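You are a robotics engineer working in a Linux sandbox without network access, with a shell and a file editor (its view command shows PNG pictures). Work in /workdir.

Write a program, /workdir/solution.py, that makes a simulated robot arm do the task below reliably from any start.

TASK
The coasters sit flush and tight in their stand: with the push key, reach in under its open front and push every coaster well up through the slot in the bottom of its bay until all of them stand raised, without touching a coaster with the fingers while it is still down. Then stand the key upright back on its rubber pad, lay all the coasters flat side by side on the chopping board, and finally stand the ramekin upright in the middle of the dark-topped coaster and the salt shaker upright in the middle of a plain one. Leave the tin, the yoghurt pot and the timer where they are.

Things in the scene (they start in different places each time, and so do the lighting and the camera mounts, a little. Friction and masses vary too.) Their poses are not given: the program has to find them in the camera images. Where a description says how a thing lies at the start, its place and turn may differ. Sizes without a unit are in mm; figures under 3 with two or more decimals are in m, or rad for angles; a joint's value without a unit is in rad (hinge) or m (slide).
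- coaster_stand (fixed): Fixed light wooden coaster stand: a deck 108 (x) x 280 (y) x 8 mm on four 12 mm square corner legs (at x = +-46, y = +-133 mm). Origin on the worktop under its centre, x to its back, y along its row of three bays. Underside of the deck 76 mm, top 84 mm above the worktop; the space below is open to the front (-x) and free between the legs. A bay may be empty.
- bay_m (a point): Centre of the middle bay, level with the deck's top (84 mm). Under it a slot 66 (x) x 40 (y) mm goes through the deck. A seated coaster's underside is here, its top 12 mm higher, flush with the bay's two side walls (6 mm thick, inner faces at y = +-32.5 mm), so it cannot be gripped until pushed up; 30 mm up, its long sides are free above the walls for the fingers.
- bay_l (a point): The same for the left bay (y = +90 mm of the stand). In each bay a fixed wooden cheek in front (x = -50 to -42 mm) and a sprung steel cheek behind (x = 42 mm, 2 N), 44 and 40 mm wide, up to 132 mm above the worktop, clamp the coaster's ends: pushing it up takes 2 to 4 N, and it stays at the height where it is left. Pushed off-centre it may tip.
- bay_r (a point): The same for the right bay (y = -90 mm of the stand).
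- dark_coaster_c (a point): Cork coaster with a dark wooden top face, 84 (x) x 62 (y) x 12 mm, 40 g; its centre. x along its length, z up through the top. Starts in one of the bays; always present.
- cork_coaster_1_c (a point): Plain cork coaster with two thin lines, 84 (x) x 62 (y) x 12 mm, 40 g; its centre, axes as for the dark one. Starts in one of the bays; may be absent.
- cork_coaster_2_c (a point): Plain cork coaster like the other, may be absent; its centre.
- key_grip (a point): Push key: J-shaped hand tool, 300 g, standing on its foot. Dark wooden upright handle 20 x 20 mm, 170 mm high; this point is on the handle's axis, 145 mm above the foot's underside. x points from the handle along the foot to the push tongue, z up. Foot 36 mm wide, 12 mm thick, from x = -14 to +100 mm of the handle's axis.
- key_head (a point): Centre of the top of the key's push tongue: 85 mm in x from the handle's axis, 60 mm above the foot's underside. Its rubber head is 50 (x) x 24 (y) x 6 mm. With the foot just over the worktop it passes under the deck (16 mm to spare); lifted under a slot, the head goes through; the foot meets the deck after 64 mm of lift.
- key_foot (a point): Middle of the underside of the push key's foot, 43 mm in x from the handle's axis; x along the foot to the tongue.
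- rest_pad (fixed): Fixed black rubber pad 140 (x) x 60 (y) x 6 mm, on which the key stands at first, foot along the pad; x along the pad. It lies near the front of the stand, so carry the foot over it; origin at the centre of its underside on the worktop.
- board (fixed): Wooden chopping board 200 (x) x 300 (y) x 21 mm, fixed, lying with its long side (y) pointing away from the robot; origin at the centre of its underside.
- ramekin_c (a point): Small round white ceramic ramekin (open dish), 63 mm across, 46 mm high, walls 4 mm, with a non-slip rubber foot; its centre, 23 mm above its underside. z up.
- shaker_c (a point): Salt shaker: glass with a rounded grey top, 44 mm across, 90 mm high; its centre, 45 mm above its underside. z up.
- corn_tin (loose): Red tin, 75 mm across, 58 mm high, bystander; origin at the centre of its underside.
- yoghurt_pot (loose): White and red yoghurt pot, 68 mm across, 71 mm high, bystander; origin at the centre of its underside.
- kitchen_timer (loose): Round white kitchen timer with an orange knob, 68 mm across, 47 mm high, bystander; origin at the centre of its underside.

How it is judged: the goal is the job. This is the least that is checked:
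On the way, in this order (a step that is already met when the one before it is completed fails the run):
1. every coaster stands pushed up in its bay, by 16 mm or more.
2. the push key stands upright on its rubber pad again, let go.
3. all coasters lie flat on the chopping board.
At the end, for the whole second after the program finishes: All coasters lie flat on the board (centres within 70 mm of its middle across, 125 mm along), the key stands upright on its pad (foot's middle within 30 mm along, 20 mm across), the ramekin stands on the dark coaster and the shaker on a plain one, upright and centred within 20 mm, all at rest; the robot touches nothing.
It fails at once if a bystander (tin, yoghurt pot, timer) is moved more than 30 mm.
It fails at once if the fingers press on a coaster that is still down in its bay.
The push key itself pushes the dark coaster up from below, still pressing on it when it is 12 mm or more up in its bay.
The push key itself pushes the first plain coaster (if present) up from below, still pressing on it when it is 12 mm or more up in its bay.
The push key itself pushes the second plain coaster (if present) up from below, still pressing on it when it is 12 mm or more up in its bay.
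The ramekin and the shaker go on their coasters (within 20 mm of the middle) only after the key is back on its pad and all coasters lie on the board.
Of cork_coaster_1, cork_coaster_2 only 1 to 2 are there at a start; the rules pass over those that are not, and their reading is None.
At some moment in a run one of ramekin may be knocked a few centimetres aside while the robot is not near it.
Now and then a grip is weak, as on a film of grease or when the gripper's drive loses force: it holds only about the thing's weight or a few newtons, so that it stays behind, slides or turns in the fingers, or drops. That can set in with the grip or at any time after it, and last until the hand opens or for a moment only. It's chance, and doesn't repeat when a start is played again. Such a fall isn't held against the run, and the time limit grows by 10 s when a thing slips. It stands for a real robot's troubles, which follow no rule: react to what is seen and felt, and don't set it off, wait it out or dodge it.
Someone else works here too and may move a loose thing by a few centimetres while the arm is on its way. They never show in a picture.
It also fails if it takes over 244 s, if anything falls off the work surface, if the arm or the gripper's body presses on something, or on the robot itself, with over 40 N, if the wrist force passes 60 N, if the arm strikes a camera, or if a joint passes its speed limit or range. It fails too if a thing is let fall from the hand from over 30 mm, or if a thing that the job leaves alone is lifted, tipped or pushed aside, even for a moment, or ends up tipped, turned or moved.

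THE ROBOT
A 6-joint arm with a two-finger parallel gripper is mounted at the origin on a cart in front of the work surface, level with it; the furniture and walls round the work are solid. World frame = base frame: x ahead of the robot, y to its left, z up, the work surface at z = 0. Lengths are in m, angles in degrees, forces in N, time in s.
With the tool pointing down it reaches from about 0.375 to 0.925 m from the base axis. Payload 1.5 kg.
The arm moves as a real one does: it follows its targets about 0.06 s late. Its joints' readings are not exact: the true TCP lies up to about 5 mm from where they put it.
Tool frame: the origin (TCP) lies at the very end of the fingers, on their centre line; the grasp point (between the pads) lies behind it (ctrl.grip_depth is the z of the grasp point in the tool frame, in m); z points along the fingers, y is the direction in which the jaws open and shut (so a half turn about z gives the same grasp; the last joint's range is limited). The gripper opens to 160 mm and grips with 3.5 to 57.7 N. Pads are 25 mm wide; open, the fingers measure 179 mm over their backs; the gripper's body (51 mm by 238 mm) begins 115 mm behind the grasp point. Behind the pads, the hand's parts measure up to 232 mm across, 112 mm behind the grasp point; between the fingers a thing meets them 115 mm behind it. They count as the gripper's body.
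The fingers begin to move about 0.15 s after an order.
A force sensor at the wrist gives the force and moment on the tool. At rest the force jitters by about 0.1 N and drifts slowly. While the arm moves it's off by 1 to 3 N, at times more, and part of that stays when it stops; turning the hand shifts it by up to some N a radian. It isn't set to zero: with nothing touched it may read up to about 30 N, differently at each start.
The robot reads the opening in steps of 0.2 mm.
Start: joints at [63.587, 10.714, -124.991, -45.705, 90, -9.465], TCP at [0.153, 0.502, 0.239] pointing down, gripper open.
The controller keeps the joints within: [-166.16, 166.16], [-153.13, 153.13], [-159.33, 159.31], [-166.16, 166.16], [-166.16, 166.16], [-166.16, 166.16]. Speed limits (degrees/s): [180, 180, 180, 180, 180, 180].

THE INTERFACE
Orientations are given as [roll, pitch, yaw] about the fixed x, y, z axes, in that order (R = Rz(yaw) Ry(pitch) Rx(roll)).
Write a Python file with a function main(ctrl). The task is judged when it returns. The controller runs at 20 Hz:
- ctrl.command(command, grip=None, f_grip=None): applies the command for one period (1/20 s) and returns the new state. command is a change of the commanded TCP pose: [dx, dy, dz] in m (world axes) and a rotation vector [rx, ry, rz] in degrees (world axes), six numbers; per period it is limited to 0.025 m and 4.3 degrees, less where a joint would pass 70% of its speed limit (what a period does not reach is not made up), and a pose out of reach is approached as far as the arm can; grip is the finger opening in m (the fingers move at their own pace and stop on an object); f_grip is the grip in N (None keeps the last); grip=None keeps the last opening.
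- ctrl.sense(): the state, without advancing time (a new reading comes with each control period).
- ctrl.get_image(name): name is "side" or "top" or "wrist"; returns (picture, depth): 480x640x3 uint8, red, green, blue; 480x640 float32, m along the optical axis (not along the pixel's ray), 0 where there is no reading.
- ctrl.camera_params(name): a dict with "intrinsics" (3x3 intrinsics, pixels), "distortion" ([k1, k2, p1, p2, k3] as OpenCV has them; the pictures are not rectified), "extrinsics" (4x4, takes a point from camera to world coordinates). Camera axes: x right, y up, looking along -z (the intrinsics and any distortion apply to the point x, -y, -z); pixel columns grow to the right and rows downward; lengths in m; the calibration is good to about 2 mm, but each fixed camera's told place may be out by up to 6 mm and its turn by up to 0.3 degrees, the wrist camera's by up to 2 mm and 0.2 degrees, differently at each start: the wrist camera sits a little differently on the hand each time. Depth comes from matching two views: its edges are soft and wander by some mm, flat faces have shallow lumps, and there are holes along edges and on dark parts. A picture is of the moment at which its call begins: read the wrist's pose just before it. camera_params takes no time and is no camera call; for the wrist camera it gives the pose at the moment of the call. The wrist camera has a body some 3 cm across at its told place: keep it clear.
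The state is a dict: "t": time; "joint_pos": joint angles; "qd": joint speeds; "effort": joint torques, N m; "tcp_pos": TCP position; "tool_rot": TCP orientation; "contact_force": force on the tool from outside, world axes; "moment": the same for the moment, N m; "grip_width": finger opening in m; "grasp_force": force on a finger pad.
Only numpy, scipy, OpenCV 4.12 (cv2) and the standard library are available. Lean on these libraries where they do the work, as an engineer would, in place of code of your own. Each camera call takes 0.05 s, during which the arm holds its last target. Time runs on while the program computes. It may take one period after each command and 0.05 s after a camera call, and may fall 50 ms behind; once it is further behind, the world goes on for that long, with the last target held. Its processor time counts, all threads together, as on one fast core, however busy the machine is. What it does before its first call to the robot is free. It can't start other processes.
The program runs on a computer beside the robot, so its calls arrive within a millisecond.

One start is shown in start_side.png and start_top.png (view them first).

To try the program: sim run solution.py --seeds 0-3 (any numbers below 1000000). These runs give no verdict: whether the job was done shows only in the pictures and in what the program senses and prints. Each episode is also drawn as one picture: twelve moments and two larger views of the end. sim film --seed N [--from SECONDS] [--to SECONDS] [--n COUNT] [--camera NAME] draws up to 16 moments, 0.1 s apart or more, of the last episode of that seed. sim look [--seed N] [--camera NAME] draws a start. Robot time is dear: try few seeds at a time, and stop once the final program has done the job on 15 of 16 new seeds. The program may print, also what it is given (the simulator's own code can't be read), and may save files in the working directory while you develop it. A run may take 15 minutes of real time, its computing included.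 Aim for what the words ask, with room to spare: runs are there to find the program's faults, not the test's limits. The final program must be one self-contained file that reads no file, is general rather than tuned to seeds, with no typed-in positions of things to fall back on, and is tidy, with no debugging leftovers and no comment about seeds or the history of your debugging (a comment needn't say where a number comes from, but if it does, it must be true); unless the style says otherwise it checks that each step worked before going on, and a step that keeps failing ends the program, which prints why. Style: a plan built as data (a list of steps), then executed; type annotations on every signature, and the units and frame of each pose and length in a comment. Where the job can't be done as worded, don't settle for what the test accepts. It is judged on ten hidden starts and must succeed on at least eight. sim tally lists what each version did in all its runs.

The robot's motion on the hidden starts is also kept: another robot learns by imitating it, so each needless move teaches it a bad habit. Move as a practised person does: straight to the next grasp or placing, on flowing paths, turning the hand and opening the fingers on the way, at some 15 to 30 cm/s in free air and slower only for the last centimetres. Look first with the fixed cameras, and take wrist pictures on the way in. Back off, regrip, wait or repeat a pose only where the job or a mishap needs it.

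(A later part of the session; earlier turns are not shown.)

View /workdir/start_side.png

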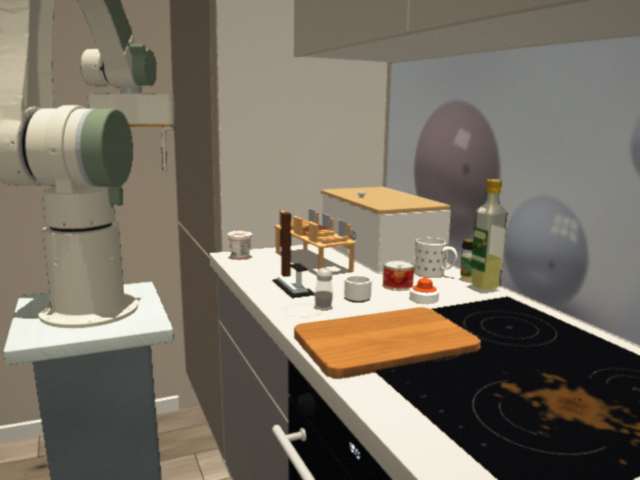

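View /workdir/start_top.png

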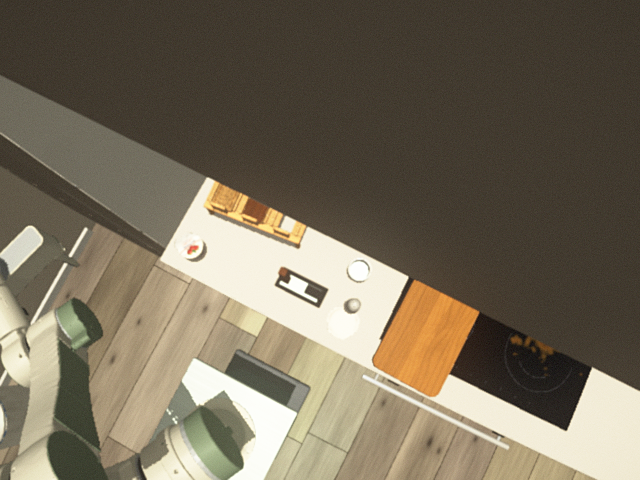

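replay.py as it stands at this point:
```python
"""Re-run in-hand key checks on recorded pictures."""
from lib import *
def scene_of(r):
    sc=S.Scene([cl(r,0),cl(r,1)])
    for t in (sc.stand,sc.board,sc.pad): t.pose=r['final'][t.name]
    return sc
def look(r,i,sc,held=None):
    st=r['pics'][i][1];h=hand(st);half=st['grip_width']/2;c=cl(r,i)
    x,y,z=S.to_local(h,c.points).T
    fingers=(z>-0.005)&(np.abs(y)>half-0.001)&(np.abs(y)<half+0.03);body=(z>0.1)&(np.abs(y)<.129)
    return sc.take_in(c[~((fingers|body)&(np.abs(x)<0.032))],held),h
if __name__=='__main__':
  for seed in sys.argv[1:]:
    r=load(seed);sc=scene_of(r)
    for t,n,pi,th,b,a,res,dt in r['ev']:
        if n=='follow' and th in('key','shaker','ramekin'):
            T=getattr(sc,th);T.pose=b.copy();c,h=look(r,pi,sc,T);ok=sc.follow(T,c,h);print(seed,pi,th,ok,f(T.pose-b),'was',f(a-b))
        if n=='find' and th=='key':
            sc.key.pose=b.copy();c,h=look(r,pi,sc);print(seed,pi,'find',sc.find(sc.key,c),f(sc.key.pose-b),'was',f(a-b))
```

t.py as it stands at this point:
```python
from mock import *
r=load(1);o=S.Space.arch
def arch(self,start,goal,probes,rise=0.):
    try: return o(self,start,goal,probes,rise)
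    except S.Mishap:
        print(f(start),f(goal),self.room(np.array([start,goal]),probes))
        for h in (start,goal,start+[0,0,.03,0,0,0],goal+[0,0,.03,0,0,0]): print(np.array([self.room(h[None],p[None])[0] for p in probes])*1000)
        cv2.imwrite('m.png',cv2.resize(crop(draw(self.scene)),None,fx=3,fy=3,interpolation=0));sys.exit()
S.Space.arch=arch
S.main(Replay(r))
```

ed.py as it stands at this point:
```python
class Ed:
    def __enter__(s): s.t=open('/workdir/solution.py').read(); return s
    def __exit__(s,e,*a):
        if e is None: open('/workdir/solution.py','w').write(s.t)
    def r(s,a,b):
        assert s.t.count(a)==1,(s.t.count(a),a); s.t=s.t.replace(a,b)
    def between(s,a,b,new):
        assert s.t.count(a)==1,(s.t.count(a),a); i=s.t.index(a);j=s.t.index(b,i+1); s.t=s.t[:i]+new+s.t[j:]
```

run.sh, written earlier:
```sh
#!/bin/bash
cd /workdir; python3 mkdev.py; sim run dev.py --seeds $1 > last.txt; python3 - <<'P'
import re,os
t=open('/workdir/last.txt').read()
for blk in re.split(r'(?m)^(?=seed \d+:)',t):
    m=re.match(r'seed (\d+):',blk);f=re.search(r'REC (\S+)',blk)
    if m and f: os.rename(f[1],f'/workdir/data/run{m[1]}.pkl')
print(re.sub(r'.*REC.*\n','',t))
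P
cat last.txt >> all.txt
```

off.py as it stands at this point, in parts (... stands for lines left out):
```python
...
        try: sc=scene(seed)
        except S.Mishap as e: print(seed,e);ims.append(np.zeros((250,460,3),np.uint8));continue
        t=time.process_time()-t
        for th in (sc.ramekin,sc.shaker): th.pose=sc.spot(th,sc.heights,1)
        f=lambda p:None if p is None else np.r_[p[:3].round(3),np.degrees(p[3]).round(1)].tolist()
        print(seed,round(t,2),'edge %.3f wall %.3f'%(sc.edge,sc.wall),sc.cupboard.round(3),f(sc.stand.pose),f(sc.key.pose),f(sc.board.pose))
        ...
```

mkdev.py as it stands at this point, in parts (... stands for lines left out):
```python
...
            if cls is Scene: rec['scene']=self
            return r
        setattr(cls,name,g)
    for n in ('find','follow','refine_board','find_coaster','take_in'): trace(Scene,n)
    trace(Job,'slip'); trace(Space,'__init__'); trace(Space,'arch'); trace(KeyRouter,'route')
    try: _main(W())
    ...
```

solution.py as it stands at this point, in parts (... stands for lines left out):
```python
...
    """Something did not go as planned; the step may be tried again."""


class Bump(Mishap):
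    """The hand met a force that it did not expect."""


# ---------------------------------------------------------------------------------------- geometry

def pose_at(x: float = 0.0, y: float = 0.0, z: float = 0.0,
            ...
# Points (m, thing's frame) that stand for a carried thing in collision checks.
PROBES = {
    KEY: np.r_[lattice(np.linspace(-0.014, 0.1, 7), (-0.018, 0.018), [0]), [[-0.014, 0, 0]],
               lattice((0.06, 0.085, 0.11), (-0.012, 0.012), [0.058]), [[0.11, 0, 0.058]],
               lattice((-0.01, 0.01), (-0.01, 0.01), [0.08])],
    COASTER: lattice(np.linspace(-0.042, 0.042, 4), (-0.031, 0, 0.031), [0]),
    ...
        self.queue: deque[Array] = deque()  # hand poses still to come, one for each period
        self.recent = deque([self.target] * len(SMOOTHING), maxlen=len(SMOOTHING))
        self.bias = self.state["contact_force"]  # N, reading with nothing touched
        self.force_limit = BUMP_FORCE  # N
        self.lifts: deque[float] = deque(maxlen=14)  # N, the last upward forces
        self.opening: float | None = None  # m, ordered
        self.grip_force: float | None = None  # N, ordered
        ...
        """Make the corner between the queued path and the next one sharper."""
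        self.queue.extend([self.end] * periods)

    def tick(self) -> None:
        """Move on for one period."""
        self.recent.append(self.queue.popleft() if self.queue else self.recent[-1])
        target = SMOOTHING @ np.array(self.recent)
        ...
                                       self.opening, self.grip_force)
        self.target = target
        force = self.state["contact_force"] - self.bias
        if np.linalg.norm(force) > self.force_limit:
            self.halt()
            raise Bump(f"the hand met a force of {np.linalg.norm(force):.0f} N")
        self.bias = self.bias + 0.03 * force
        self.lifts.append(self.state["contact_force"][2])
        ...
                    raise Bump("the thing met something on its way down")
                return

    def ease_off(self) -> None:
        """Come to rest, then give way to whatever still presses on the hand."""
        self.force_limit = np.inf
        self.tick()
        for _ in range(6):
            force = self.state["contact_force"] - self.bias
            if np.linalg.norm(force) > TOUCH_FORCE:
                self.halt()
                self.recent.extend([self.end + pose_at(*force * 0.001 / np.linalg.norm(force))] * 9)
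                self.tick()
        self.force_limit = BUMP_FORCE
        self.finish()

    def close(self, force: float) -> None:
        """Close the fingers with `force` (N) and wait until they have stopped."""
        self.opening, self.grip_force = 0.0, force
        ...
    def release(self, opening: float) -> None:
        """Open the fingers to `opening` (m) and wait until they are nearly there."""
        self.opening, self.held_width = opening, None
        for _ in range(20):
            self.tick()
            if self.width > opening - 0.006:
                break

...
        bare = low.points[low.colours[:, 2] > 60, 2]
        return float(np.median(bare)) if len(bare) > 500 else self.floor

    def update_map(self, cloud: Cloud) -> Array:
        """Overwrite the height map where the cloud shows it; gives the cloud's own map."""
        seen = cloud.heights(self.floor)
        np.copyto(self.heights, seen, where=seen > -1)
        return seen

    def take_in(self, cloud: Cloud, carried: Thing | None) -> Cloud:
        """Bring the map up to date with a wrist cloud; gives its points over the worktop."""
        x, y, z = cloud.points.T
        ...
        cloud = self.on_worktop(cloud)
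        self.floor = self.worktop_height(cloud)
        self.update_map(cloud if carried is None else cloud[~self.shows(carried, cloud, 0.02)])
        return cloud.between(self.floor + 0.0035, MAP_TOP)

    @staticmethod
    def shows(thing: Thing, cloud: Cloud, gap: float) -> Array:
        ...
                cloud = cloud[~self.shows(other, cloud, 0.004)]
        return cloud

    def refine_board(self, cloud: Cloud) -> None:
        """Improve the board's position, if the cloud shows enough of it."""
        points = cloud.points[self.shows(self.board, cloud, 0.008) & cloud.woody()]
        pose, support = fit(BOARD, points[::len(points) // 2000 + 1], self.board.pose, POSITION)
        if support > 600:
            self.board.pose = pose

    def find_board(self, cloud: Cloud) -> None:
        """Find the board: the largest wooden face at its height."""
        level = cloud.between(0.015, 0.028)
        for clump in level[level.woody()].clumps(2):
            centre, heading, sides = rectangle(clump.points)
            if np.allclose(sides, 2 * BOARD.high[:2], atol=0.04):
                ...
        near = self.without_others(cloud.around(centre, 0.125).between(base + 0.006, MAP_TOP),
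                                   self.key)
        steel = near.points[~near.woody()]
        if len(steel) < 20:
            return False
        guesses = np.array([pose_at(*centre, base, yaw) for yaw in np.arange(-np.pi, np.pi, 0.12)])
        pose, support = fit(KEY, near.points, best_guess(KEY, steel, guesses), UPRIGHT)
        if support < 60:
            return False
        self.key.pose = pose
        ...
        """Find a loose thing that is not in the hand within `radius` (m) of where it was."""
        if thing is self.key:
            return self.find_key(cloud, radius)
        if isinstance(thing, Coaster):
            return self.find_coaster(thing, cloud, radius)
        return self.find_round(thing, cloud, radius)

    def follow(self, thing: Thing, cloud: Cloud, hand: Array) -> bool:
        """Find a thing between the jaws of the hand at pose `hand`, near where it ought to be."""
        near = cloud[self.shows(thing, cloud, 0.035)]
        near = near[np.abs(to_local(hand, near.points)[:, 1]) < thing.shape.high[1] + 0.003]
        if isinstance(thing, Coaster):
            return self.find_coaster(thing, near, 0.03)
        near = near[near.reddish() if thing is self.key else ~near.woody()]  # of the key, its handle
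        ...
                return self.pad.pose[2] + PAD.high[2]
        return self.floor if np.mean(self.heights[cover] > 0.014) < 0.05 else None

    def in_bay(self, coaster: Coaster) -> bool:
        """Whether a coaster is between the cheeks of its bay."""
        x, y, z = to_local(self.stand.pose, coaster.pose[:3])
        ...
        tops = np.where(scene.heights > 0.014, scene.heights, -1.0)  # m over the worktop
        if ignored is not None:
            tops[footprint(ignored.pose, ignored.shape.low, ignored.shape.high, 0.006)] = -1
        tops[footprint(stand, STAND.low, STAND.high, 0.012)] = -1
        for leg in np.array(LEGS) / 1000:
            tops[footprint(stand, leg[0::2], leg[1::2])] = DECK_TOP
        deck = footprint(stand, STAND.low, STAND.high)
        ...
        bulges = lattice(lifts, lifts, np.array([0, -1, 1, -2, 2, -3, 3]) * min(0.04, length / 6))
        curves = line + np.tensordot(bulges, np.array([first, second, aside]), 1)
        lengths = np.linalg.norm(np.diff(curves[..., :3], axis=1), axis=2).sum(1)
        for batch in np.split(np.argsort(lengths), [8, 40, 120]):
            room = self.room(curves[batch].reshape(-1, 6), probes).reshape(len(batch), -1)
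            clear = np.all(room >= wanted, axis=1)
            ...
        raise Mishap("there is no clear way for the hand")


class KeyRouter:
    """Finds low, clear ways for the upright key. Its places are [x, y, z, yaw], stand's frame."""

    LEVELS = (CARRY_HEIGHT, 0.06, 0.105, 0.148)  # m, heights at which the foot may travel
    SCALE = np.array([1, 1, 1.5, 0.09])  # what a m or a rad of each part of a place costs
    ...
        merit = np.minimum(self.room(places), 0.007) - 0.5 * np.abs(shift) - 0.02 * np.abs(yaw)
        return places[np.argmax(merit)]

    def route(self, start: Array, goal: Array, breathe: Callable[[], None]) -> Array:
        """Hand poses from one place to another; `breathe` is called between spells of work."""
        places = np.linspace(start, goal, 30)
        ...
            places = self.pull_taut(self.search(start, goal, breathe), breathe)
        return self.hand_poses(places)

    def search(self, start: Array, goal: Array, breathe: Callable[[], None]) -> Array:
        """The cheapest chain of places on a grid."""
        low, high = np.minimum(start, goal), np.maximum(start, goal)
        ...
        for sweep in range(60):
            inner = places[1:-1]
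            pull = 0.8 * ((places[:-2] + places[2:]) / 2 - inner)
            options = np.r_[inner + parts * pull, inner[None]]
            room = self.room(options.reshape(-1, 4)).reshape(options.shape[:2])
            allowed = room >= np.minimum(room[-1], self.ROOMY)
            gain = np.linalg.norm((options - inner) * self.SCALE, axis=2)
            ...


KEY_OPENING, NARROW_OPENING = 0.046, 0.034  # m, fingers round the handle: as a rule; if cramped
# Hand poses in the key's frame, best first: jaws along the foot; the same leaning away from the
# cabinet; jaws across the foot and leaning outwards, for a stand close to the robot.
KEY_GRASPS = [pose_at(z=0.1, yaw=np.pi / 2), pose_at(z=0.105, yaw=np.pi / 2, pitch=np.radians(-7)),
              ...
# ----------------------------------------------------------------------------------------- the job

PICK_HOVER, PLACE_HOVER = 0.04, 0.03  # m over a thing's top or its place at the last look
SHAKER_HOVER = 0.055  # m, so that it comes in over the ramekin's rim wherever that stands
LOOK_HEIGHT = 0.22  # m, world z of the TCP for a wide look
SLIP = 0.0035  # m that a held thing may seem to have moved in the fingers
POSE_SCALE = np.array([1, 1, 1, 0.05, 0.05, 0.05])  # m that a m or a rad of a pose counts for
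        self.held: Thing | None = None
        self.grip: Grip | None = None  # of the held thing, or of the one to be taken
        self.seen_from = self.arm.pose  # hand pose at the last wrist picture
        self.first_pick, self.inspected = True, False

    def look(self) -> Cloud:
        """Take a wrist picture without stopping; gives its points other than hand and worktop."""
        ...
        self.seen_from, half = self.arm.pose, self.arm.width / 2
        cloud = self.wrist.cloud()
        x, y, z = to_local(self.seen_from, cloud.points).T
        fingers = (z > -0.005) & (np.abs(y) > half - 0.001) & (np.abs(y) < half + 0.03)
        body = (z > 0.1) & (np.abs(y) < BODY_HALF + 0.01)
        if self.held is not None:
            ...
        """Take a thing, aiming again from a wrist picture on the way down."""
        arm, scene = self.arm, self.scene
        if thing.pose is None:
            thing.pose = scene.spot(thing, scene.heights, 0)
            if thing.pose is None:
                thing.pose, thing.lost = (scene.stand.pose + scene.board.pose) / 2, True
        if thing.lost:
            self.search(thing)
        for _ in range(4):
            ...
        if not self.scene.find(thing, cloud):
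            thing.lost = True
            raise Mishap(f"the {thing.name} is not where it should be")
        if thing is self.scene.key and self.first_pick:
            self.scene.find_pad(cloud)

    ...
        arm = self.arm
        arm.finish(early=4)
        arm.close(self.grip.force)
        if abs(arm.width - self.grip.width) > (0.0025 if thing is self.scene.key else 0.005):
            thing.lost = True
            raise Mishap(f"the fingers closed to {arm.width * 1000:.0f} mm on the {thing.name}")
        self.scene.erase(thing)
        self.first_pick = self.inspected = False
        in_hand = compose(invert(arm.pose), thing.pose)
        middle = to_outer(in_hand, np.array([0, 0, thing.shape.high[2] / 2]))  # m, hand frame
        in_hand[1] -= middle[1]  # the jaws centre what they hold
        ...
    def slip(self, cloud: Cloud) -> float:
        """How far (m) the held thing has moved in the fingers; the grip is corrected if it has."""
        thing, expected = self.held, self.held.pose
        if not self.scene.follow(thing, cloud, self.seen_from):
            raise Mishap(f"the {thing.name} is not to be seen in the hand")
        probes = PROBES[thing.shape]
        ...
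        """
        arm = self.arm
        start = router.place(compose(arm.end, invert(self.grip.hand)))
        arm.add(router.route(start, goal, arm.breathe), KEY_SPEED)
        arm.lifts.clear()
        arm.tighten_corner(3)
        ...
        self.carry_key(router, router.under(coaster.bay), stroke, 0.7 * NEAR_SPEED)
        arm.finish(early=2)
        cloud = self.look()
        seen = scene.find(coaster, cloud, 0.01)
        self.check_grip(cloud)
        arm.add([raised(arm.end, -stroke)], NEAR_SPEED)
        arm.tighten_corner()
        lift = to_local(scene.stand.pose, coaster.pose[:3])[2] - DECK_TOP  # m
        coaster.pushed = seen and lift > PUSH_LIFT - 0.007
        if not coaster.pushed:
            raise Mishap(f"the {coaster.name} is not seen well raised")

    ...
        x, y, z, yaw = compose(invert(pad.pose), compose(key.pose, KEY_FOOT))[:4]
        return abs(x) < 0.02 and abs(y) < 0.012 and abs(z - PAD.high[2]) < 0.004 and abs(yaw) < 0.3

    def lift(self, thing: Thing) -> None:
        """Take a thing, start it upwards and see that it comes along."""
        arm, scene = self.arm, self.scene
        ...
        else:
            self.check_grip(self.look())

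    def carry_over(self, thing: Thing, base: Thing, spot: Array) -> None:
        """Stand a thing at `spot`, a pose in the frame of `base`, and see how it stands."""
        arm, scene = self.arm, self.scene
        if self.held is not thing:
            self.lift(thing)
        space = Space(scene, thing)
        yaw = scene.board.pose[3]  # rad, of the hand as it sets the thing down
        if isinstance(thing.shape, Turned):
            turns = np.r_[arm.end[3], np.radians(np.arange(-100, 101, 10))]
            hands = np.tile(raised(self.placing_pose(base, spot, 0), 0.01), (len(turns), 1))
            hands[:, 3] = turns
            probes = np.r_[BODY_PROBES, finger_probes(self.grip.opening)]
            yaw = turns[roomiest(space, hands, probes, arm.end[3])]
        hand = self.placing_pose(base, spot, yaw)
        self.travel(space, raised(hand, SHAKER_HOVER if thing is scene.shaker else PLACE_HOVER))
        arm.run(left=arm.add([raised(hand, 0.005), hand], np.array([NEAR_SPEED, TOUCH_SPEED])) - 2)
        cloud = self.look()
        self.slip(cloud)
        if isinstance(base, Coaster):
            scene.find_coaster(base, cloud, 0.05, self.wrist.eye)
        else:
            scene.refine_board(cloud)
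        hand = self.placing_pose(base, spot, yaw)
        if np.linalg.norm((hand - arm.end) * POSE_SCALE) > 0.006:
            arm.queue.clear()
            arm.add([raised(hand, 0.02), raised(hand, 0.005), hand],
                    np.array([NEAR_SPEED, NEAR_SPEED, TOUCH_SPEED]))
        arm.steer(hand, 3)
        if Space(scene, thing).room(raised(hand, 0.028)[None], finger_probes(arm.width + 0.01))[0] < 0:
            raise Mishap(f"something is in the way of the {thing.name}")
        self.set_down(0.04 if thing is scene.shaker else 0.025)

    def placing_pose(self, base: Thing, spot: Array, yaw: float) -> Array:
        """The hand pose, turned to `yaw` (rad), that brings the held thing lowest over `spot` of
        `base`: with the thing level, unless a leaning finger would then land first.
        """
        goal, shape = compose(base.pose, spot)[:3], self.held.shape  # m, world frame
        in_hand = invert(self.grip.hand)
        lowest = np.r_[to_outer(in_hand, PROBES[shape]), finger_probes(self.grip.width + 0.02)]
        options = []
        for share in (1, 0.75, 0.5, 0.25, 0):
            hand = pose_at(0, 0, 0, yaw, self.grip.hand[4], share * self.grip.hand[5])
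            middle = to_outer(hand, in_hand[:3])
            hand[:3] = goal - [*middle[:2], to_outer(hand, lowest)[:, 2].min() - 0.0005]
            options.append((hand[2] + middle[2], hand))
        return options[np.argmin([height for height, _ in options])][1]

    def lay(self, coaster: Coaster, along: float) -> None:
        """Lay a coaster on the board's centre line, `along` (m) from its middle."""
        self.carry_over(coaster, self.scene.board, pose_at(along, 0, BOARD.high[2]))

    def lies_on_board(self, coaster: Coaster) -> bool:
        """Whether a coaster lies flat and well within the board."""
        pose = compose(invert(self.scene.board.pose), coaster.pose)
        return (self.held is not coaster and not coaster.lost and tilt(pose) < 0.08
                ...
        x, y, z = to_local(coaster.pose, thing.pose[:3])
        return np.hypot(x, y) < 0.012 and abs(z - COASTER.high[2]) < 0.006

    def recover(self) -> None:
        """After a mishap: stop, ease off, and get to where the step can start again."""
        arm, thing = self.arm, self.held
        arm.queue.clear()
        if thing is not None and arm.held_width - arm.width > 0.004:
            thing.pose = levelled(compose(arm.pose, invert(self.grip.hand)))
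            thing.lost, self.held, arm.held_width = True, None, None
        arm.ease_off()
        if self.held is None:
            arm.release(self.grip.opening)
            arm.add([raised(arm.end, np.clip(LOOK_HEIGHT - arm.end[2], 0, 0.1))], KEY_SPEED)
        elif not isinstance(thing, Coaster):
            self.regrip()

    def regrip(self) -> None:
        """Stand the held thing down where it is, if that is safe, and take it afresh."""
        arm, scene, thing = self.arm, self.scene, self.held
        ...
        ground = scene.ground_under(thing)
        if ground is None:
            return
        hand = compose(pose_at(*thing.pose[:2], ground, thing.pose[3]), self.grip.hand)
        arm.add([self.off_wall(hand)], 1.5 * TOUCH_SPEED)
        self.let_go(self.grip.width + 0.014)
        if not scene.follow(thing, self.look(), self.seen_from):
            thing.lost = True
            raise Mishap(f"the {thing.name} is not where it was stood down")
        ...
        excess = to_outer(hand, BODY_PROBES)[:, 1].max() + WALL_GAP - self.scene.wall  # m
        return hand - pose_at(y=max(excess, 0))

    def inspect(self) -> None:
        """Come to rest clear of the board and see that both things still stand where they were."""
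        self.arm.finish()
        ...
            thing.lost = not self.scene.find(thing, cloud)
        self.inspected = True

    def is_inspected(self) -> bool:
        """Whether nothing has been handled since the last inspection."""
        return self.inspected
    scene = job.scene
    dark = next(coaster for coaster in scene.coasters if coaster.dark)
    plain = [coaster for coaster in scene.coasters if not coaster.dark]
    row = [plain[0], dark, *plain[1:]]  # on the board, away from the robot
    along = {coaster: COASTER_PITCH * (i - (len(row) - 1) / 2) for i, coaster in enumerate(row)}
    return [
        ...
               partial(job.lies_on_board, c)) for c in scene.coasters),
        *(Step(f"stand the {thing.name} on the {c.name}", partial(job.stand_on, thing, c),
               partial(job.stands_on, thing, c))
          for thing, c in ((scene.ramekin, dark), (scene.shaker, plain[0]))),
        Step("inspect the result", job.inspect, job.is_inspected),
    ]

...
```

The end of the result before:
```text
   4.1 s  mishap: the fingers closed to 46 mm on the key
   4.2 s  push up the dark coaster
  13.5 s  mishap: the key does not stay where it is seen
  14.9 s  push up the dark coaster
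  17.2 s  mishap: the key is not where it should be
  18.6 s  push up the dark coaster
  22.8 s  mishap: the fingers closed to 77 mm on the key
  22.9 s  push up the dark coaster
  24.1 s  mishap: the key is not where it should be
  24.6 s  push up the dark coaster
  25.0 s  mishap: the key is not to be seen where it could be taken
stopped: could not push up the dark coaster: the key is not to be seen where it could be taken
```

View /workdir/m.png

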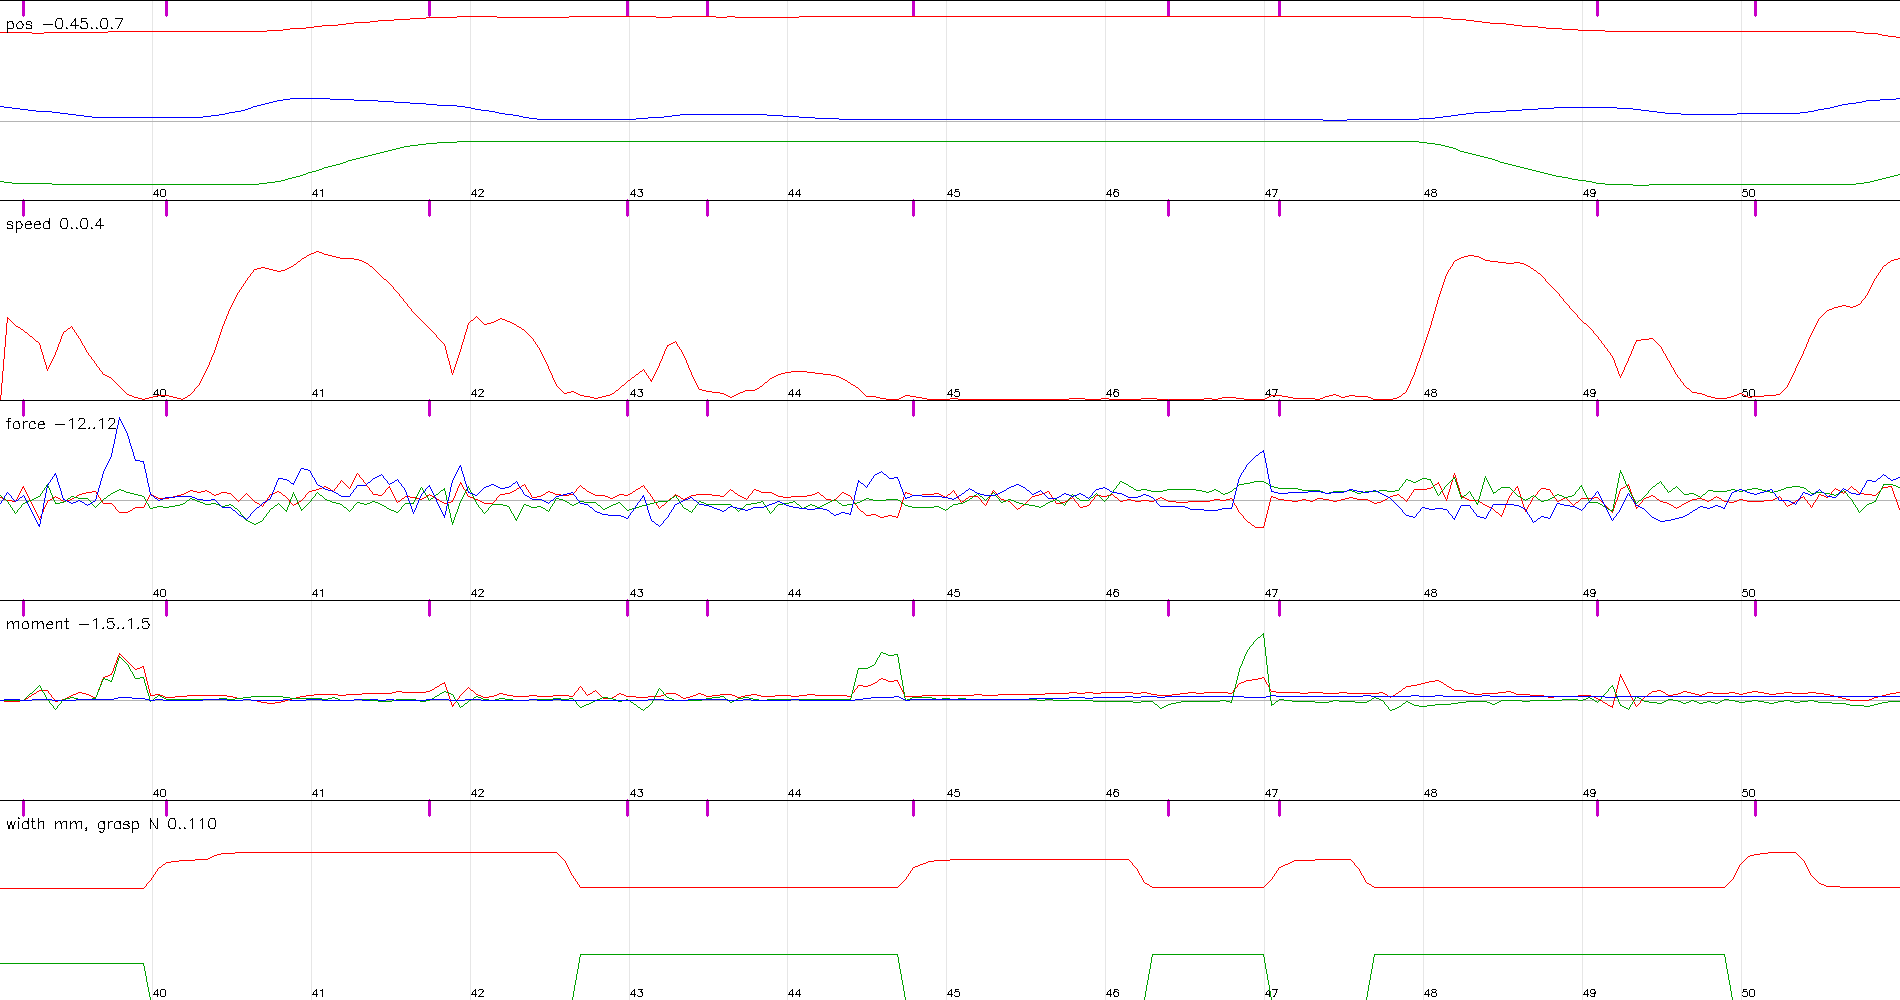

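```bash
cd /workdir; cat > t.py <<'E'
from replay import *
from off import draw,crop
r=load(1);sc=scene_of(r);shapes={'key':S.KEY,'ramekin':S.RAMEKIN,'shaker':S.SHAKER}
for i in range(2,26):
    ev=[e for e in r['ev'] if e[2]==i and e[1]=='follow'];T=None
    if ev: T=S.Thing('x',shapes.get(ev[0][3],S.COASTER),ev[0][4])
    if i==25: sc.erase(S.Thing('r',S.RAMEKIN,np.array([.602,-.114,0,0,0,0])))
    look(r,i,sc,T)
sc.key.pose=r['final']['key'];cv2.imwrite('m.png',cv2.resize(crop(draw(sc)),None,fx=3,fy=3,interpolation=0))
sp=S.Space(sc,T);h=hand(r['pics'][26][1]);print(f(h));pr=np.r_[S.BODY_PROBES,S.finger_probes(.063),S.PROBES[S.RAMEKIN]-[0,0,.012]]
for hh in (h,S.pose_at(.518,-.365,.075,h[3])): print(np.array([sp.room(hh[None],p[None])[0] for p in pr])*1000)
E
python3 t.py
```

View /workdir/m.png

```text
[ 603.1 -114.5   44.1    3.1   -0.1   -0.1]
[ 73.2  33.2  19.6  49.9  90.7 130.7 128.4  73.9  43.6  32.4  58.7  95.5  88.3  79.6 292.3 360.1 239.5 310.8 177.  189.8 196.2 210.5 291.6 318.  354.8 366.8 347.6 311.6   6.   14.   67.5  65.9   6.8
  15.6  74.8  79.5  50.7  57.9  71.5  75.6  65.1  62.8  50.7  33.2  18.8  14.8  21.2  35.6  43.6]
[430.  420.8 402.2 391.9 388.1 380.2 376.3 378.  382.  358.4 343.1 335.3 331.4 323.5 430.  390.7 378.  337.9 304.1 304.9 287.2 288.  380.4 398.8 434.8 451.6 430.8 395.6   9.2   6.8  63.5  75.5   3.6
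   2.   62.   70.   35.6  49.2  58.8  63.6  58.7  50.7  40.4  26.8  12.4   2.    3.6  20.4  31.6]
```

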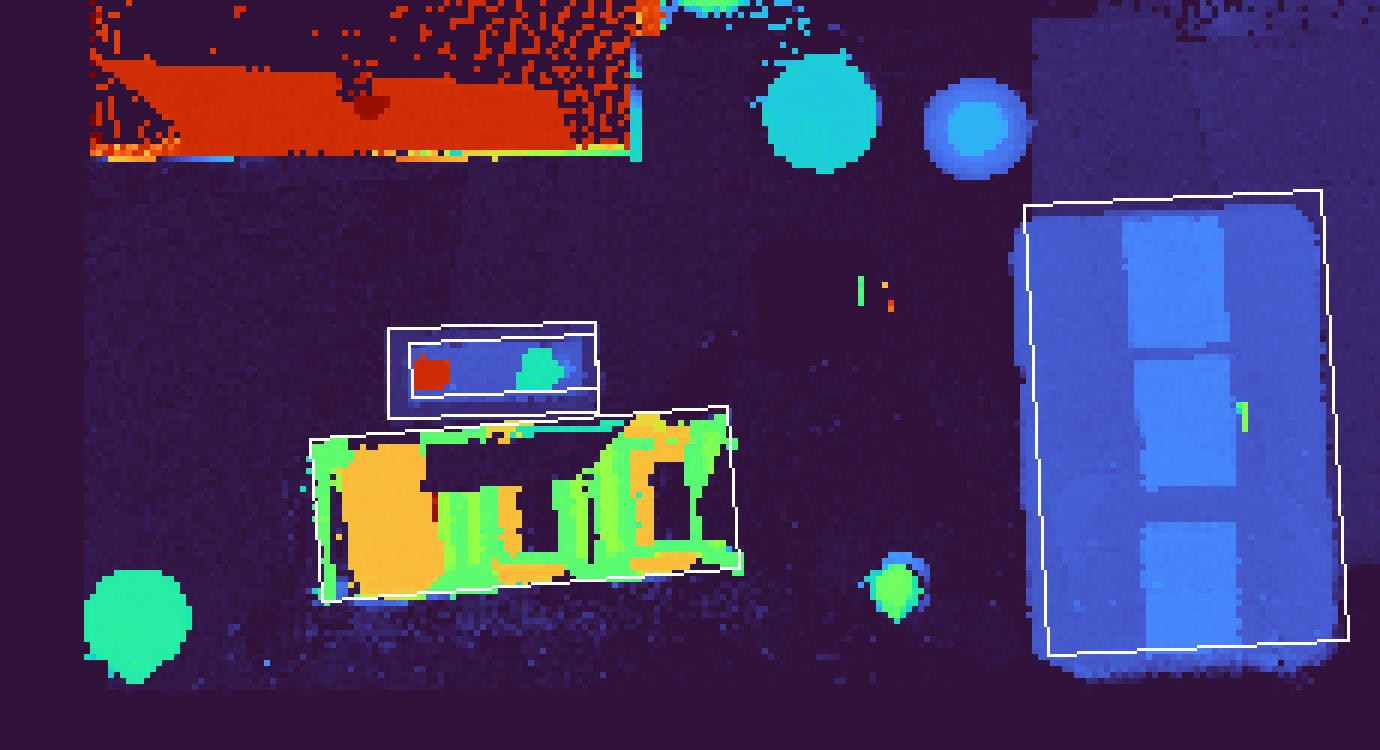

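```bash
cd /workdir; python3 - <<'E'
from ed import Ed
with Ed() as e:
    e.r("(np.abs(y) > half - 0.001)","(np.abs(y) > half - 0.0035)")
    e.r("fingers = (z > -0.005)","fingers = (z > -0.006)")
    e.between('    def update_map(','    def take_in(','''    def update_map(self, cloud: Cloud) -> None:
        """Raise the height map where the cloud shows more, lower it where it shows the ground."""
        seen = cloud.heights(self.floor)
        np.copyto(self.heights, seen, where=(seen > -1) & ((seen < 0.04) | (seen > self.heights)))

''')
    e.r('''        return cloud.between(self.floor + 0.0035, MAP_TOP)
''','''        cloud = cloud.between(self.floor + 0.0035, MAP_TOP)
        self.refine_board(cloud)
        return cloud
''')
    e.between('    def refine_board(','    def find_board(','''    def refine_board(self, cloud: Cloud) -> None:
        """Shift the board so that it covers all that the cloud shows of its top."""
        top = cloud.between(self.floor + BOARD.high[2] - 0.003, self.floor + BOARD.high[2] + 0.003)
        local = to_local(self.board.pose, top.points[top.woody()])
        local = local[np.all(np.abs(local[:, :2]) < BOARD.high[:2] + 0.025, axis=1)]
        if len(local) > 1500:
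            low, middle, high = np.percentile(local, [0.2, 50, 99.8], axis=0)
            x, y, _ = np.maximum(high - BOARD.high, 0) + np.minimum(low - BOARD.low, 0)
            self.board.pose = compose(self.board.pose, pose_at(x, y, middle[2] - BOARD.high[2]))

''')
    e.r('''        else:
            scene.refine_board(cloud)
''','')
    e.r('''        guesses = np.array([pose_at(*centre, base, yaw) for yaw in np.arange(-np.pi, np.pi, 0.12)])
        pose, support = fit(KEY, near.points, best_guess(KEY, steel, guesses), UPRIGHT)
''','''        yaws = np.arange(-np.pi, np.pi, 0.1)
        if self.key.pose is not None:  # the deck may hide its foot, and it has not turned far
            yaws = self.key.pose[3] + yaws[np.abs(yaws) < np.pi / 4]
        telling = np.r_[steel[::len(steel) // 150 + 1], handle.points[::len(handle) // 50 + 1]]
        guess = best_guess(KEY, telling, np.array([pose_at(*centre, base, yaw) for yaw in yaws]))
        pose, support = fit(KEY, near.points, guess, UPRIGHT)
''')
    e.r('''        if len(steel) < 20:
            return False
''','')
    e.between('    def spot(','    def find(','''    def spots(self, thing: Thing, heights: Array, radius: float) -> list[Array]:
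        """Rough poses of a standing round thing in a height map, one for each surface that it may
        be on, within `radius` (m) of where it was.
        """
        allowed = ~(footprint(self.stand.pose, STAND.low, STAND.high, 0.01)
                    | footprint(self.key.pose, KEY.low, KEY.high))
        surfaces = [(0.0, ~footprint(self.board.pose, BOARD.low, BOARD.high, -0.01))]  # m, cells
        if thing.pose is not None:
            allowed &= footprint(levelled(thing.pose), np.zeros(3), np.zeros(3), radius)
            board = footprint(self.board.pose, BOARD.low, BOARD.high, 0.035)
            surfaces += [(BOARD.high[2], board), (BOARD.high[2] + COASTER.high[2], board)]
        matches = [(*spot_round(thing.shape, heights - level, allowed & area), level)
                   for level, area in surfaces if (allowed & area).any()]
        return [pose_at(*xy, self.floor + level) for score, xy, level in matches if score > 0.1]

    def find_round(self, thing: Thing, cloud: Cloud, radius: float) -> bool:
        """Find the standing ramekin or shaker within `radius` (m) of where it was."""
        best = 0.0
        for guess in self.spots(thing, cloud.heights(self.floor), radius):
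            near = cloud.around(guess, thing.shape.radius + 0.008)
            near = near[~near.woody()].between(self.floor + 0.008, MAP_TOP)
            points = near.points[::len(near) // 600 + 1]
            pose, support = fit(thing.shape, points, guess, POSITION)
            if thing is self.ramekin and 0 < support < 0.9 * len(points):
                leaning, more = fit(thing.shape, points, pose, LEANING)
                if more > 1.1 * support:
                    pose, support = leaning, more
            if support > max(60, 0.6 * len(points)) and support / len(points) > best:
                best, thing.pose = support / len(points), pose
            if best > 0.9:
                break
        return best > 0

''')
    e.between('    def follow(','        if isinstance(thing, Coaster):\n            return self.find_coaster(thing, near','''    def follow(self, thing: Thing, cloud: Cloud, hand: Array, width: float) -> bool:
        """Find a thing near where it ought to be, between the jaws, `width` (m) apart, of the hand
        at pose `hand`.
        """
        near = cloud[self.shows(thing, cloud, 0.035)]
        near = near[np.abs(to_local(hand, near.points)[:, 1]) < width / 2 + 0.003]
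''')
    e.r("self.scene.follow(thing, cloud, self.seen_from)","self.scene.follow(thing, cloud, self.seen_from, self.arm.width)")
    e.r("scene.follow(thing, self.look(), self.seen_from)","scene.follow(thing, self.look(), self.seen_from, arm.width)")
    e.r('''    def in_bay(self''','''    def recheck(self, coaster: Coaster, cloud: Cloud, eye: Array) -> None:
        """Find a partly hidden coaster, seen from `eye` (m, world frame), on the board; it is lost
        if bare board shows where it was.
        """
        if not self.find_coaster(coaster, cloud, 0.08, eye):
            local = to_local(coaster.pose, cloud.around(coaster.pose, 0.05).points)
            coaster.lost = np.sum(np.all(np.abs(local) < [0.037, 0.026, 0.003], axis=1)) > 60

    def in_bay(self''')
    e.r('''        tops[footprint(stand, STAND.low, STAND.high, 0.012)] = -1
''','''        if ignored is not scene.key and not scene.key.lost:
            for centre, half in zip(KEY.centres, KEY.halves):
                part = footprint(scene.key.pose, centre - half, centre + half)
                tops[part] = np.maximum(tops[part], centre[2] + half[2] + PAD.high[2])
        tops[footprint(stand, STAND.low, STAND.high, 0.012)] = -1
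''')
    e.between('''        for batch in np.split(''','\n\nclass KeyRouter','''        fallback, most = None, 0.0
        for batch in np.split(np.argsort(lengths), [8, 40, 120]):
            room = self.room(curves[batch].reshape(-1, 6), probes).reshape(len(batch), -1)
            clear = np.all(room >= wanted, axis=1)
            if clear.any():
                return curves[batch[clear.argmax()], 1:]
            tightest = np.where(wanted > 0, room, np.inf).min(1)
            if tightest.max() > most:
                fallback, most = curves[batch[tightest.argmax()], 1:], tightest.max()
        if fallback is None:
            raise Mishap("there is no clear way for the hand")
        return fallback
''')
    e.r("(-0.012, 0.012), [0.058]), [[0.11, 0, 0.058]]","(-0.012, 0.012), [0.061]), [[0.11, 0, 0.061]]")
    e.r('''            options = np.r_[inner + parts * pull, inner[None]]
''','''            pull[inner[:, 2] < CARRY_HEIGHT + 0.001, 2] = 0
            options = np.r_[inner + parts * pull, inner[None]]
''')
    e.between('    def route(','    def search(self, start','''    def route(self, start: Array, goal: Array, breathe: Callable[[], None]) -> tuple[Array, Array]:
        """Hand poses from one place to another, and the speeds (m/s) up to them: less where the
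        arm is nearly folded or the foot is about to come down. Calls `breathe` now and then.
        """
        places = np.linspace(start, goal, 30)
        room = self.room(places)
        if room.min() < max(self.TIGHT, min(room[0], room[-1], self.ROOMY) - CELL):
            places = self.pull_taut(self.search(start, goal, breathe), breathe)
        poses = self.hand_poses(places)
        speeds = KEY_SPEED * np.clip(0.65 + 12 * reach_margin(poses[:, :3], poses[:, 3:]), 0.65, 1)
        landing = (places[:, 2] > CARRY_HEIGHT + 0.004) & (places[:, 2] < 0.035)
        speeds[np.convolve(landing, np.ones(5), "same") > 0] = KEY_SPEED / 3
        return poses, speeds

''')
    e.r("arm.add(router.route(start, goal, arm.breathe), KEY_SPEED)","arm.add(*router.route(start, goal, arm.breathe))")
    e.between('# Hand poses in the key\'s frame','    roomy = ','''# Hand poses in the key's frame, best first, and the margin (m) to the cabinet and to the arm's
# reach that each should have. With the jaws along the foot the key cannot pivot under load.
KEY_GRASPS = [(pose_at(z=z, yaw=np.radians(yaw), pitch=np.radians(lean)), margin)
              for z, yaw, lean, margin in (
                  (0.100, 90, 0, 0.015),
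                  (0.105, 90, -7, 0.010), (0.115, 90, -12, 0.008),  # leaning off the cabinet
                  (0.125, 90, 8, 0.012), (0.140, 90, 10, 0.005),  # for a stand near the robot
                  (0.140, 90, 0, 0.003), (0.140, 90, 20, 0.003), (0.100, 0, 15, 0.005))]


def grip_for_key(scene: Scene, space: Space) -> Grip:
    """The first grasp with which the hand has room at the key and along the bays."""
    bays = [coaster.bay for coaster in scene.coasters] or BAYS
    keys = np.array([scene.key.pose] + [compose(scene.stand.pose, pose_at(-0.083, y, CARRY_HEIGHT))
                                        for y in np.linspace(min(bays), max(bays), 5)])
    lacking = []  # m
    for grasp, wanted in KEY_GRASPS:
        hands = compose(keys, grasp)
        widest = max(to_outer(hand, BODY_PROBES)[:, 1].max() for hand in hands[[0, -1]])
        margin = min(scene.wall - widest, reach_margin(hands[:, :3], hands[:, 3:]).min())
        lacking.append(max(wanted - margin, 0))
    grasp = KEY_GRASPS[np.argmin(lacking)][0]
''')
    e.r("pose_at(-0.083, y, CARRY_HEIGHT))\n","pose_at(-KEY_HEAD[0], y, CARRY_HEIGHT))\n")
    e.r("(0.0025 if thing is self.scene.key else 0.005)","(0.0013 if thing is self.scene.key else 0.005)")
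    e.between('    def halt(','    def ease_off(','''    def halt(self, pose: Array) -> None:
        """Drop the queued motion and make for a hand pose close by at once."""
        self.queue.clear()
        self.recent.extend([pose] * len(SMOOTHING))

    def land(self) -> None:
        """End the queued descent, or stop it at the first touch if that comes just before."""
        goal, rest = self.end, self.bias[2]
        while self.queue or np.linalg.norm(self.target - goal) > 1e-4:
            self.tick(2 * BUMP_FORCE)
            if self.state["contact_force"][2] - rest > TOUCH_FORCE:
                self.halt(self.pose)
                if self.pose[2] - goal[2] > 0.006:
                    raise Mishap("the thing met something on its way down")
                return

''')
    e.between('    def ease_off(','    def close(','''    def ease_off(self) -> None:
        """Stop, give way to whatever presses on the hand, and make up for any lost commands."""
        self.halt(self.end if np.ptp(self.recent, axis=0).max() == 0 else self.target)
        for _ in range(5):
            self.tick(np.inf)
            force = self.state["contact_force"] - self.bias
            if np.linalg.norm(force) > TOUCH_FORCE:
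                self.halt(self.end + pose_at(*force * 0.0007 / np.linalg.norm(force)))
        if np.linalg.norm(force) < TOUCH_FORCE and np.abs(self.pose - self.target)[:3].max() > 0.003:
            self.target = self.pose
            self.halt(self.pose)

''')
    e.r('''    def tick(self) -> None:
        """Move on for one period."""''','''    def tick(self, limit: float = BUMP_FORCE) -> None:
        """Move on for one period; stop if the unexpected force passes `limit` (N)."""''')
    e.r('''        if np.linalg.norm(force) > self.force_limit:
            self.halt()
            raise Bump(''','''        if np.linalg.norm(force) > limit:
            self.halt(self.pose)
            raise Mishap(''')
    e.r("        self.force_limit = BUMP_FORCE  # N\n","")
    e.r('''

class Bump(Mishap):
    """The hand met a force that it did not expect."""
''','')
    e.r('''        for _ in range(20):
            self.tick()
''','''        for _ in range(20):
            self.tick(2 * BUMP_FORCE)
''')
    e.r('''            thing.pose = scene.spot(thing, scene.heights, 0)
            if thing.pose is None:
                thing.pose, thing.lost = (scene.stand.pose + scene.board.pose) / 2, True
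''','''            spots = scene.spots(thing, scene.heights, 0)
            thing.pose = spots[0] if spots else (scene.stand.pose + scene.board.pose) / 2
            thing.lost = not spots
''')
    e.r('''        self.scene.erase(thing)
        self.first_pick''','''        self.scene.erase(thing)
        self.origins.setdefault(thing, levelled(thing.pose))
        self.first_pick''')
    e.r('''        self.first_pick, self.inspected = True, False
''','''        self.origins: dict[Thing, Array] = {}  # the pose at which each thing was first taken
        self.inspected = False
''')
    e.r("self.first_pick = self.inspected = False","self.inspected = False")
    e.r("and self.first_pick:","and not self.origins:")
    e.r('''        seen = scene.find(coaster, cloud, 0.01)
        self.check_grip(cloud)
        arm.add([raised(arm.end, -stroke)], NEAR_SPEED)
        arm.tighten_corner()
        lift = to_local(scene.stand.pose, coaster.pose[:3])[2] - DECK_TOP  # m
        coaster.pushed = seen and lift > PUSH_LIFT - 0.007
''','''        if scene.find(coaster, cloud, 0.01):
            lift = to_local(scene.stand.pose, coaster.pose[:3])[2] - DECK_TOP  # m
            coaster.pushed = lift > PUSH_LIFT - 0.007
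        self.check_grip(cloud)
        arm.add([raised(arm.end, -stroke)], NEAR_SPEED)
        arm.tighten_corner()
''')
    e.between('    def lift(self, thing','    def placing_pose(','''    def carry_over(self, thing: Thing, base: Thing, spot: Array) -> None:
        """Stand a thing at `spot`, a pose in the frame of `base`, and see how it stands."""
        arm, scene = self.arm, self.scene
        if self.held is not thing:
            self.pick(thing)
        taken_at = arm.end[2]  # m, world z
        in_bay = isinstance(thing, Coaster) and scene.in_bay(thing)
        rise = scene.stand.pose[2] + STAND.high[2] - thing.pose[2] if in_bay else 0.0  # m
        arm.add([raised(arm.end, max(rise, 0) + 0.018)], NEAR_SPEED)
        space = Space(scene, thing)
        yaw = self.placing_yaw(space, base, spot)
        hover = SHAKER_HOVER if thing is scene.shaker else PLACE_HOVER  # m
        self.travel(space, raised(self.placing_pose(base, spot, yaw), hover))
        while arm.queue and arm.pose[2] < taken_at + 0.008:
            arm.tick()
        if isinstance(thing, Coaster):  # it may settle in the fingers, and cannot be stood down
            self.slip(self.look())
        else:
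            self.check_grip(self.look())
        hand = self.placing_pose(base, spot, yaw)
        arm.steer(raised(hand, hover), max(len(arm.queue), 1))
        arm.run(left=self.queue_descent(hand) - 2)
        cloud = self.look()
        self.slip(cloud)
        if isinstance(base, Coaster):
            scene.recheck(base, cloud, self.wrist.eye)
            if not self.lies_on_board(base):
                raise Mishap(f"the {base.name} no longer lies where it should")
        hand = self.placing_pose(base, spot, yaw)
        if np.linalg.norm((hand - arm.end) * POSE_SCALE) > 0.006:
            arm.queue.clear()
            arm.add([raised(hand, 0.02)], NEAR_SPEED)
            self.queue_descent(hand)
        arm.steer(hand, 3)
        if Space(scene, thing).room(raised(hand, 0.028)[None], finger_probes(arm.width + 0.01))[0] < 0:
            raise Mishap(f"something is in the way of the {thing.name}")
        self.set_down(0.04 if thing is scene.ramekin else 0.02)

    def queue_descent(self, hand: Array) -> int:
        """Queue a descent to a hand pose that is slow for the last millimetres; gives its periods."""
        return self.arm.add([raised(hand, 0.005), hand], np.array([NEAR_SPEED, TOUCH_SPEED]))

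    def placing_yaw(self, space: Space, base: Thing, spot: Array) -> float:
        """The hand's yaw (rad) for setting down: along the row for a coaster, else with room."""
        if isinstance(self.held, Coaster):
            return base.pose[3]
        turns = np.r_[self.arm.end[3], np.radians(np.arange(-100, 101, 10))]
        hands = np.tile(raised(self.placing_pose(base, spot, 0), 0.01), (len(turns), 1))
        hands[:, 3] = turns
        probes = np.r_[BODY_PROBES, finger_probes(self.grip.opening)]
        return turns[roomiest(space, hands, probes, turns[0])]

''')
    e.r('''        """Lay a coaster on the board's centre line, `along` (m) from its middle."""
''','''        """Lay a coaster on the board's centre line, `along` (m) from its middle. A thing that is
        on it or on its way to it is first put back where it came from.
        """
        for thing in (self.scene.ramekin, self.scene.shaker):
            if thing is self.held or (thing in self.origins
                                      and np.hypot(*(thing.pose - coaster.pose)[:2]) < 0.07):
                self.carry_over(thing, Thing("worktop", BOARD, self.origins[thing]), pose_at())
''')
    e.between('    def recover(','    def regrip(','''    def recover(self) -> None:
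        """After a mishap: stop, ease off, and get to where the step can start again."""
        arm, thing = self.arm, self.held
        if thing is not None and arm.held_width - arm.width > 0.004:
            thing.pose = levelled(compose(arm.pose, invert(self.grip.hand)))
            thing.lost, self.held, arm.held_width = True, None, None
        arm.ease_off()
        if self.held is None:
            if arm.state["grasp_force"] > 1 and arm.width > 0.008:
                arm.release(self.grip.opening)
            arm.add([raised(arm.end, np.clip(LOOK_HEIGHT - arm.end[2], 0, 0.06))], KEY_SPEED)
        elif not isinstance(thing, Coaster):
            self.regrip()

''')
    e.r('''        hand = compose(pose_at(*thing.pose[:2], ground, thing.pose[3]), self.grip.hand)
        arm.add([self.off_wall(hand)], 1.5 * TOUCH_SPEED)
''','''        hand = self.off_wall(compose(pose_at(*thing.pose[:2], ground, thing.pose[3]), self.grip.hand))
        if arm.end[2] > hand[2] + 0.008:
            arm.add([raised(hand, 0.006)], NEAR_SPEED)
        arm.add([hand], TOUCH_SPEED / 2)
''')
    e.between('    def inspect(','    def is_inspected(','''    def inspect(self, settings: Sequence[tuple[Thing, Coaster]]) -> None:
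        """Come to rest clear of everything and see that the things still stand on their coasters."""
        self.arm.finish()
        cloud = self.look()
        for thing, coaster in settings:
            thing.lost = not self.scene.find(thing, cloud)
            if not self.stands_on(thing, coaster):
                self.scene.recheck(coaster, cloud, self.wrist.eye)
        self.inspected = True

''')
    e.r("row = [plain[0], dark, *plain[1:]]  # on the board, away from the robot","row = [*plain[1:], dark, plain[0]]  # on the board, away from the robot\n    settings = [(scene.shaker, plain[0]), (scene.ramekin, dark)]")
    e.r("for thing, c in ((scene.ramekin, dark), (scene.shaker, plain[0]))),","for thing, c in settings),")
    e.r('job.inspect, job.is_inspected','partial(job.inspect, settings), job.is_inspected')
    e.r("SHAKER_HOVER = 0.055  # m, so that it comes in over the ramekin's rim wherever that stands\n","")
    e.r('''        hover = SHAKER_HOVER if thing is scene.shaker else PLACE_HOVER  # m
        self.travel(space, raised(self.placing_pose(base, spot, yaw), hover))''','''        self.travel(space, raised(self.placing_pose(base, spot, yaw), PLACE_HOVER))''')
    e.r("arm.steer(raised(hand, hover), ","arm.steer(raised(hand, PLACE_HOVER), ")
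E
sed -i 's/th.pose=sc.spot(th,sc.heights,1)/th.pose=(sc.spots(th,sc.heights,1)+[None])[0]/' off.py; sed -i "s/'refine_board',//" mkdev.py; time ./run.sh 4-6,36
```

```text
seed 4: ran (47.5 s, 0.55 s of it while the program computed)
  peaks (forces smoothed over 0.04 s; joint_speed as a share of its limit): {'wrist_N': 27.78, 'joint_speed': 0.48}
  printed:
       0.0 s  survey the stand on the way to the key
       2.3 s  push up the plain coaster from bay 3
       6.5 s  push up the plain coaster from bay 2
       8.8 s  push up the dark coaster
      11.0 s  stand the key on its pad
      14.4 s  lay the dark coaster on the board
      19.9 s  lay the plain coaster from bay 2 on the board
      26.8 s  lay the plain coaster from bay 3 on the board
      34.6 s  stand the shaker on the plain coaster from bay 2
      40.2 s  stand the ramekin on the dark coaster
      45.1 s  inspect the result
      45.8 s  done
seed 5: ran (42.43 s, 0.57 s of it while the program computed)
  peaks (forces smoothed over 0.04 s; joint_speed as a share of its limit): {'wrist_N': 15.21, 'joint_speed': 0.42}; upsets: ['ramekin knocked at 23.4 s']
  printed:
       0.0 s  survey the stand on the way to the key
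       2.7 s  push up the plain coaster from bay 3
       8.1 s  mishap: the key has slipped in the fingers
      10.4 s  push up the dark coaster
      12.9 s  stand the key on its pad
      16.4 s  lay the dark coaster on the board
      21.9 s  lay the plain coaster from bay 3 on the board
      29.8 s  stand the shaker on the plain coaster from bay 3
      35.0 s  stand the ramekin on the dark coaster
      40.0 s  inspect the result
      40.8 s  done
seed 6: ran (36.52 s, 0.52 s of it while the program computed)
  peaks (forces smoothed over 0.04 s; joint_speed as a share of its limit): {'wrist_N': 6.56, 'joint_speed': 0.48}; upsets: ['ramekin knocked at 7.4 s']
  printed:
       0.0 s  survey the stand on the way to the key
       2.3 s  push up the plain coaster from bay 3
       6.2 s  push up the dark coaster
       8.5 s  stand the key on its pad
      11.6 s  lay the dark coaster on the board
      17.1 s  lay the plain coaster from bay 3 on the board
      24.1 s  stand the shaker on the plain coaster from bay 3
      28.9 s  stand the ramekin on the dark coaster
      34.1 s  inspect the result
      34.9 s  done
seed 36: ran (14.04 s, 0.39 s of it while the program computed)
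  peaks (forces smoothed over 0.04 s; joint_speed as a share of its limit): {'wrist_N': 43.13, 'joint_speed': 0.47}
  printed:
       0.0 s  survey the stand on the way to the key
       2.5 s  push up the dark coaster
       9.7 s  push up the plain coaster from bay 2
      10.3 s  mishap: the hand met a force of 26 N
      10.8 s  mishap: the thing met something on its way down
      11.3 s  mishap: the thing met something on its way down
      11.8 s  mishap: the thing met something on its way down
      12.2 s  mishap: the thing met something on its way down
      12.7 s  mishap: the thing met something on its way down
    stopped: could not push up the plain coaster from bay 2: the thing met something on its way down
seed 4 drawn, picture: /workdir/pics/film_60_4.png
seed 5 drawn, picture: /workdir/pics/film_60_5.png
seed 6 drawn, picture: /workdir/pics/film_60_6.png
seed 36 drawn, picture: /workdir/pics/film_60_36.png
4 run


real	3m36.342s
user	0m0.210s
sys	0m0.083s
```

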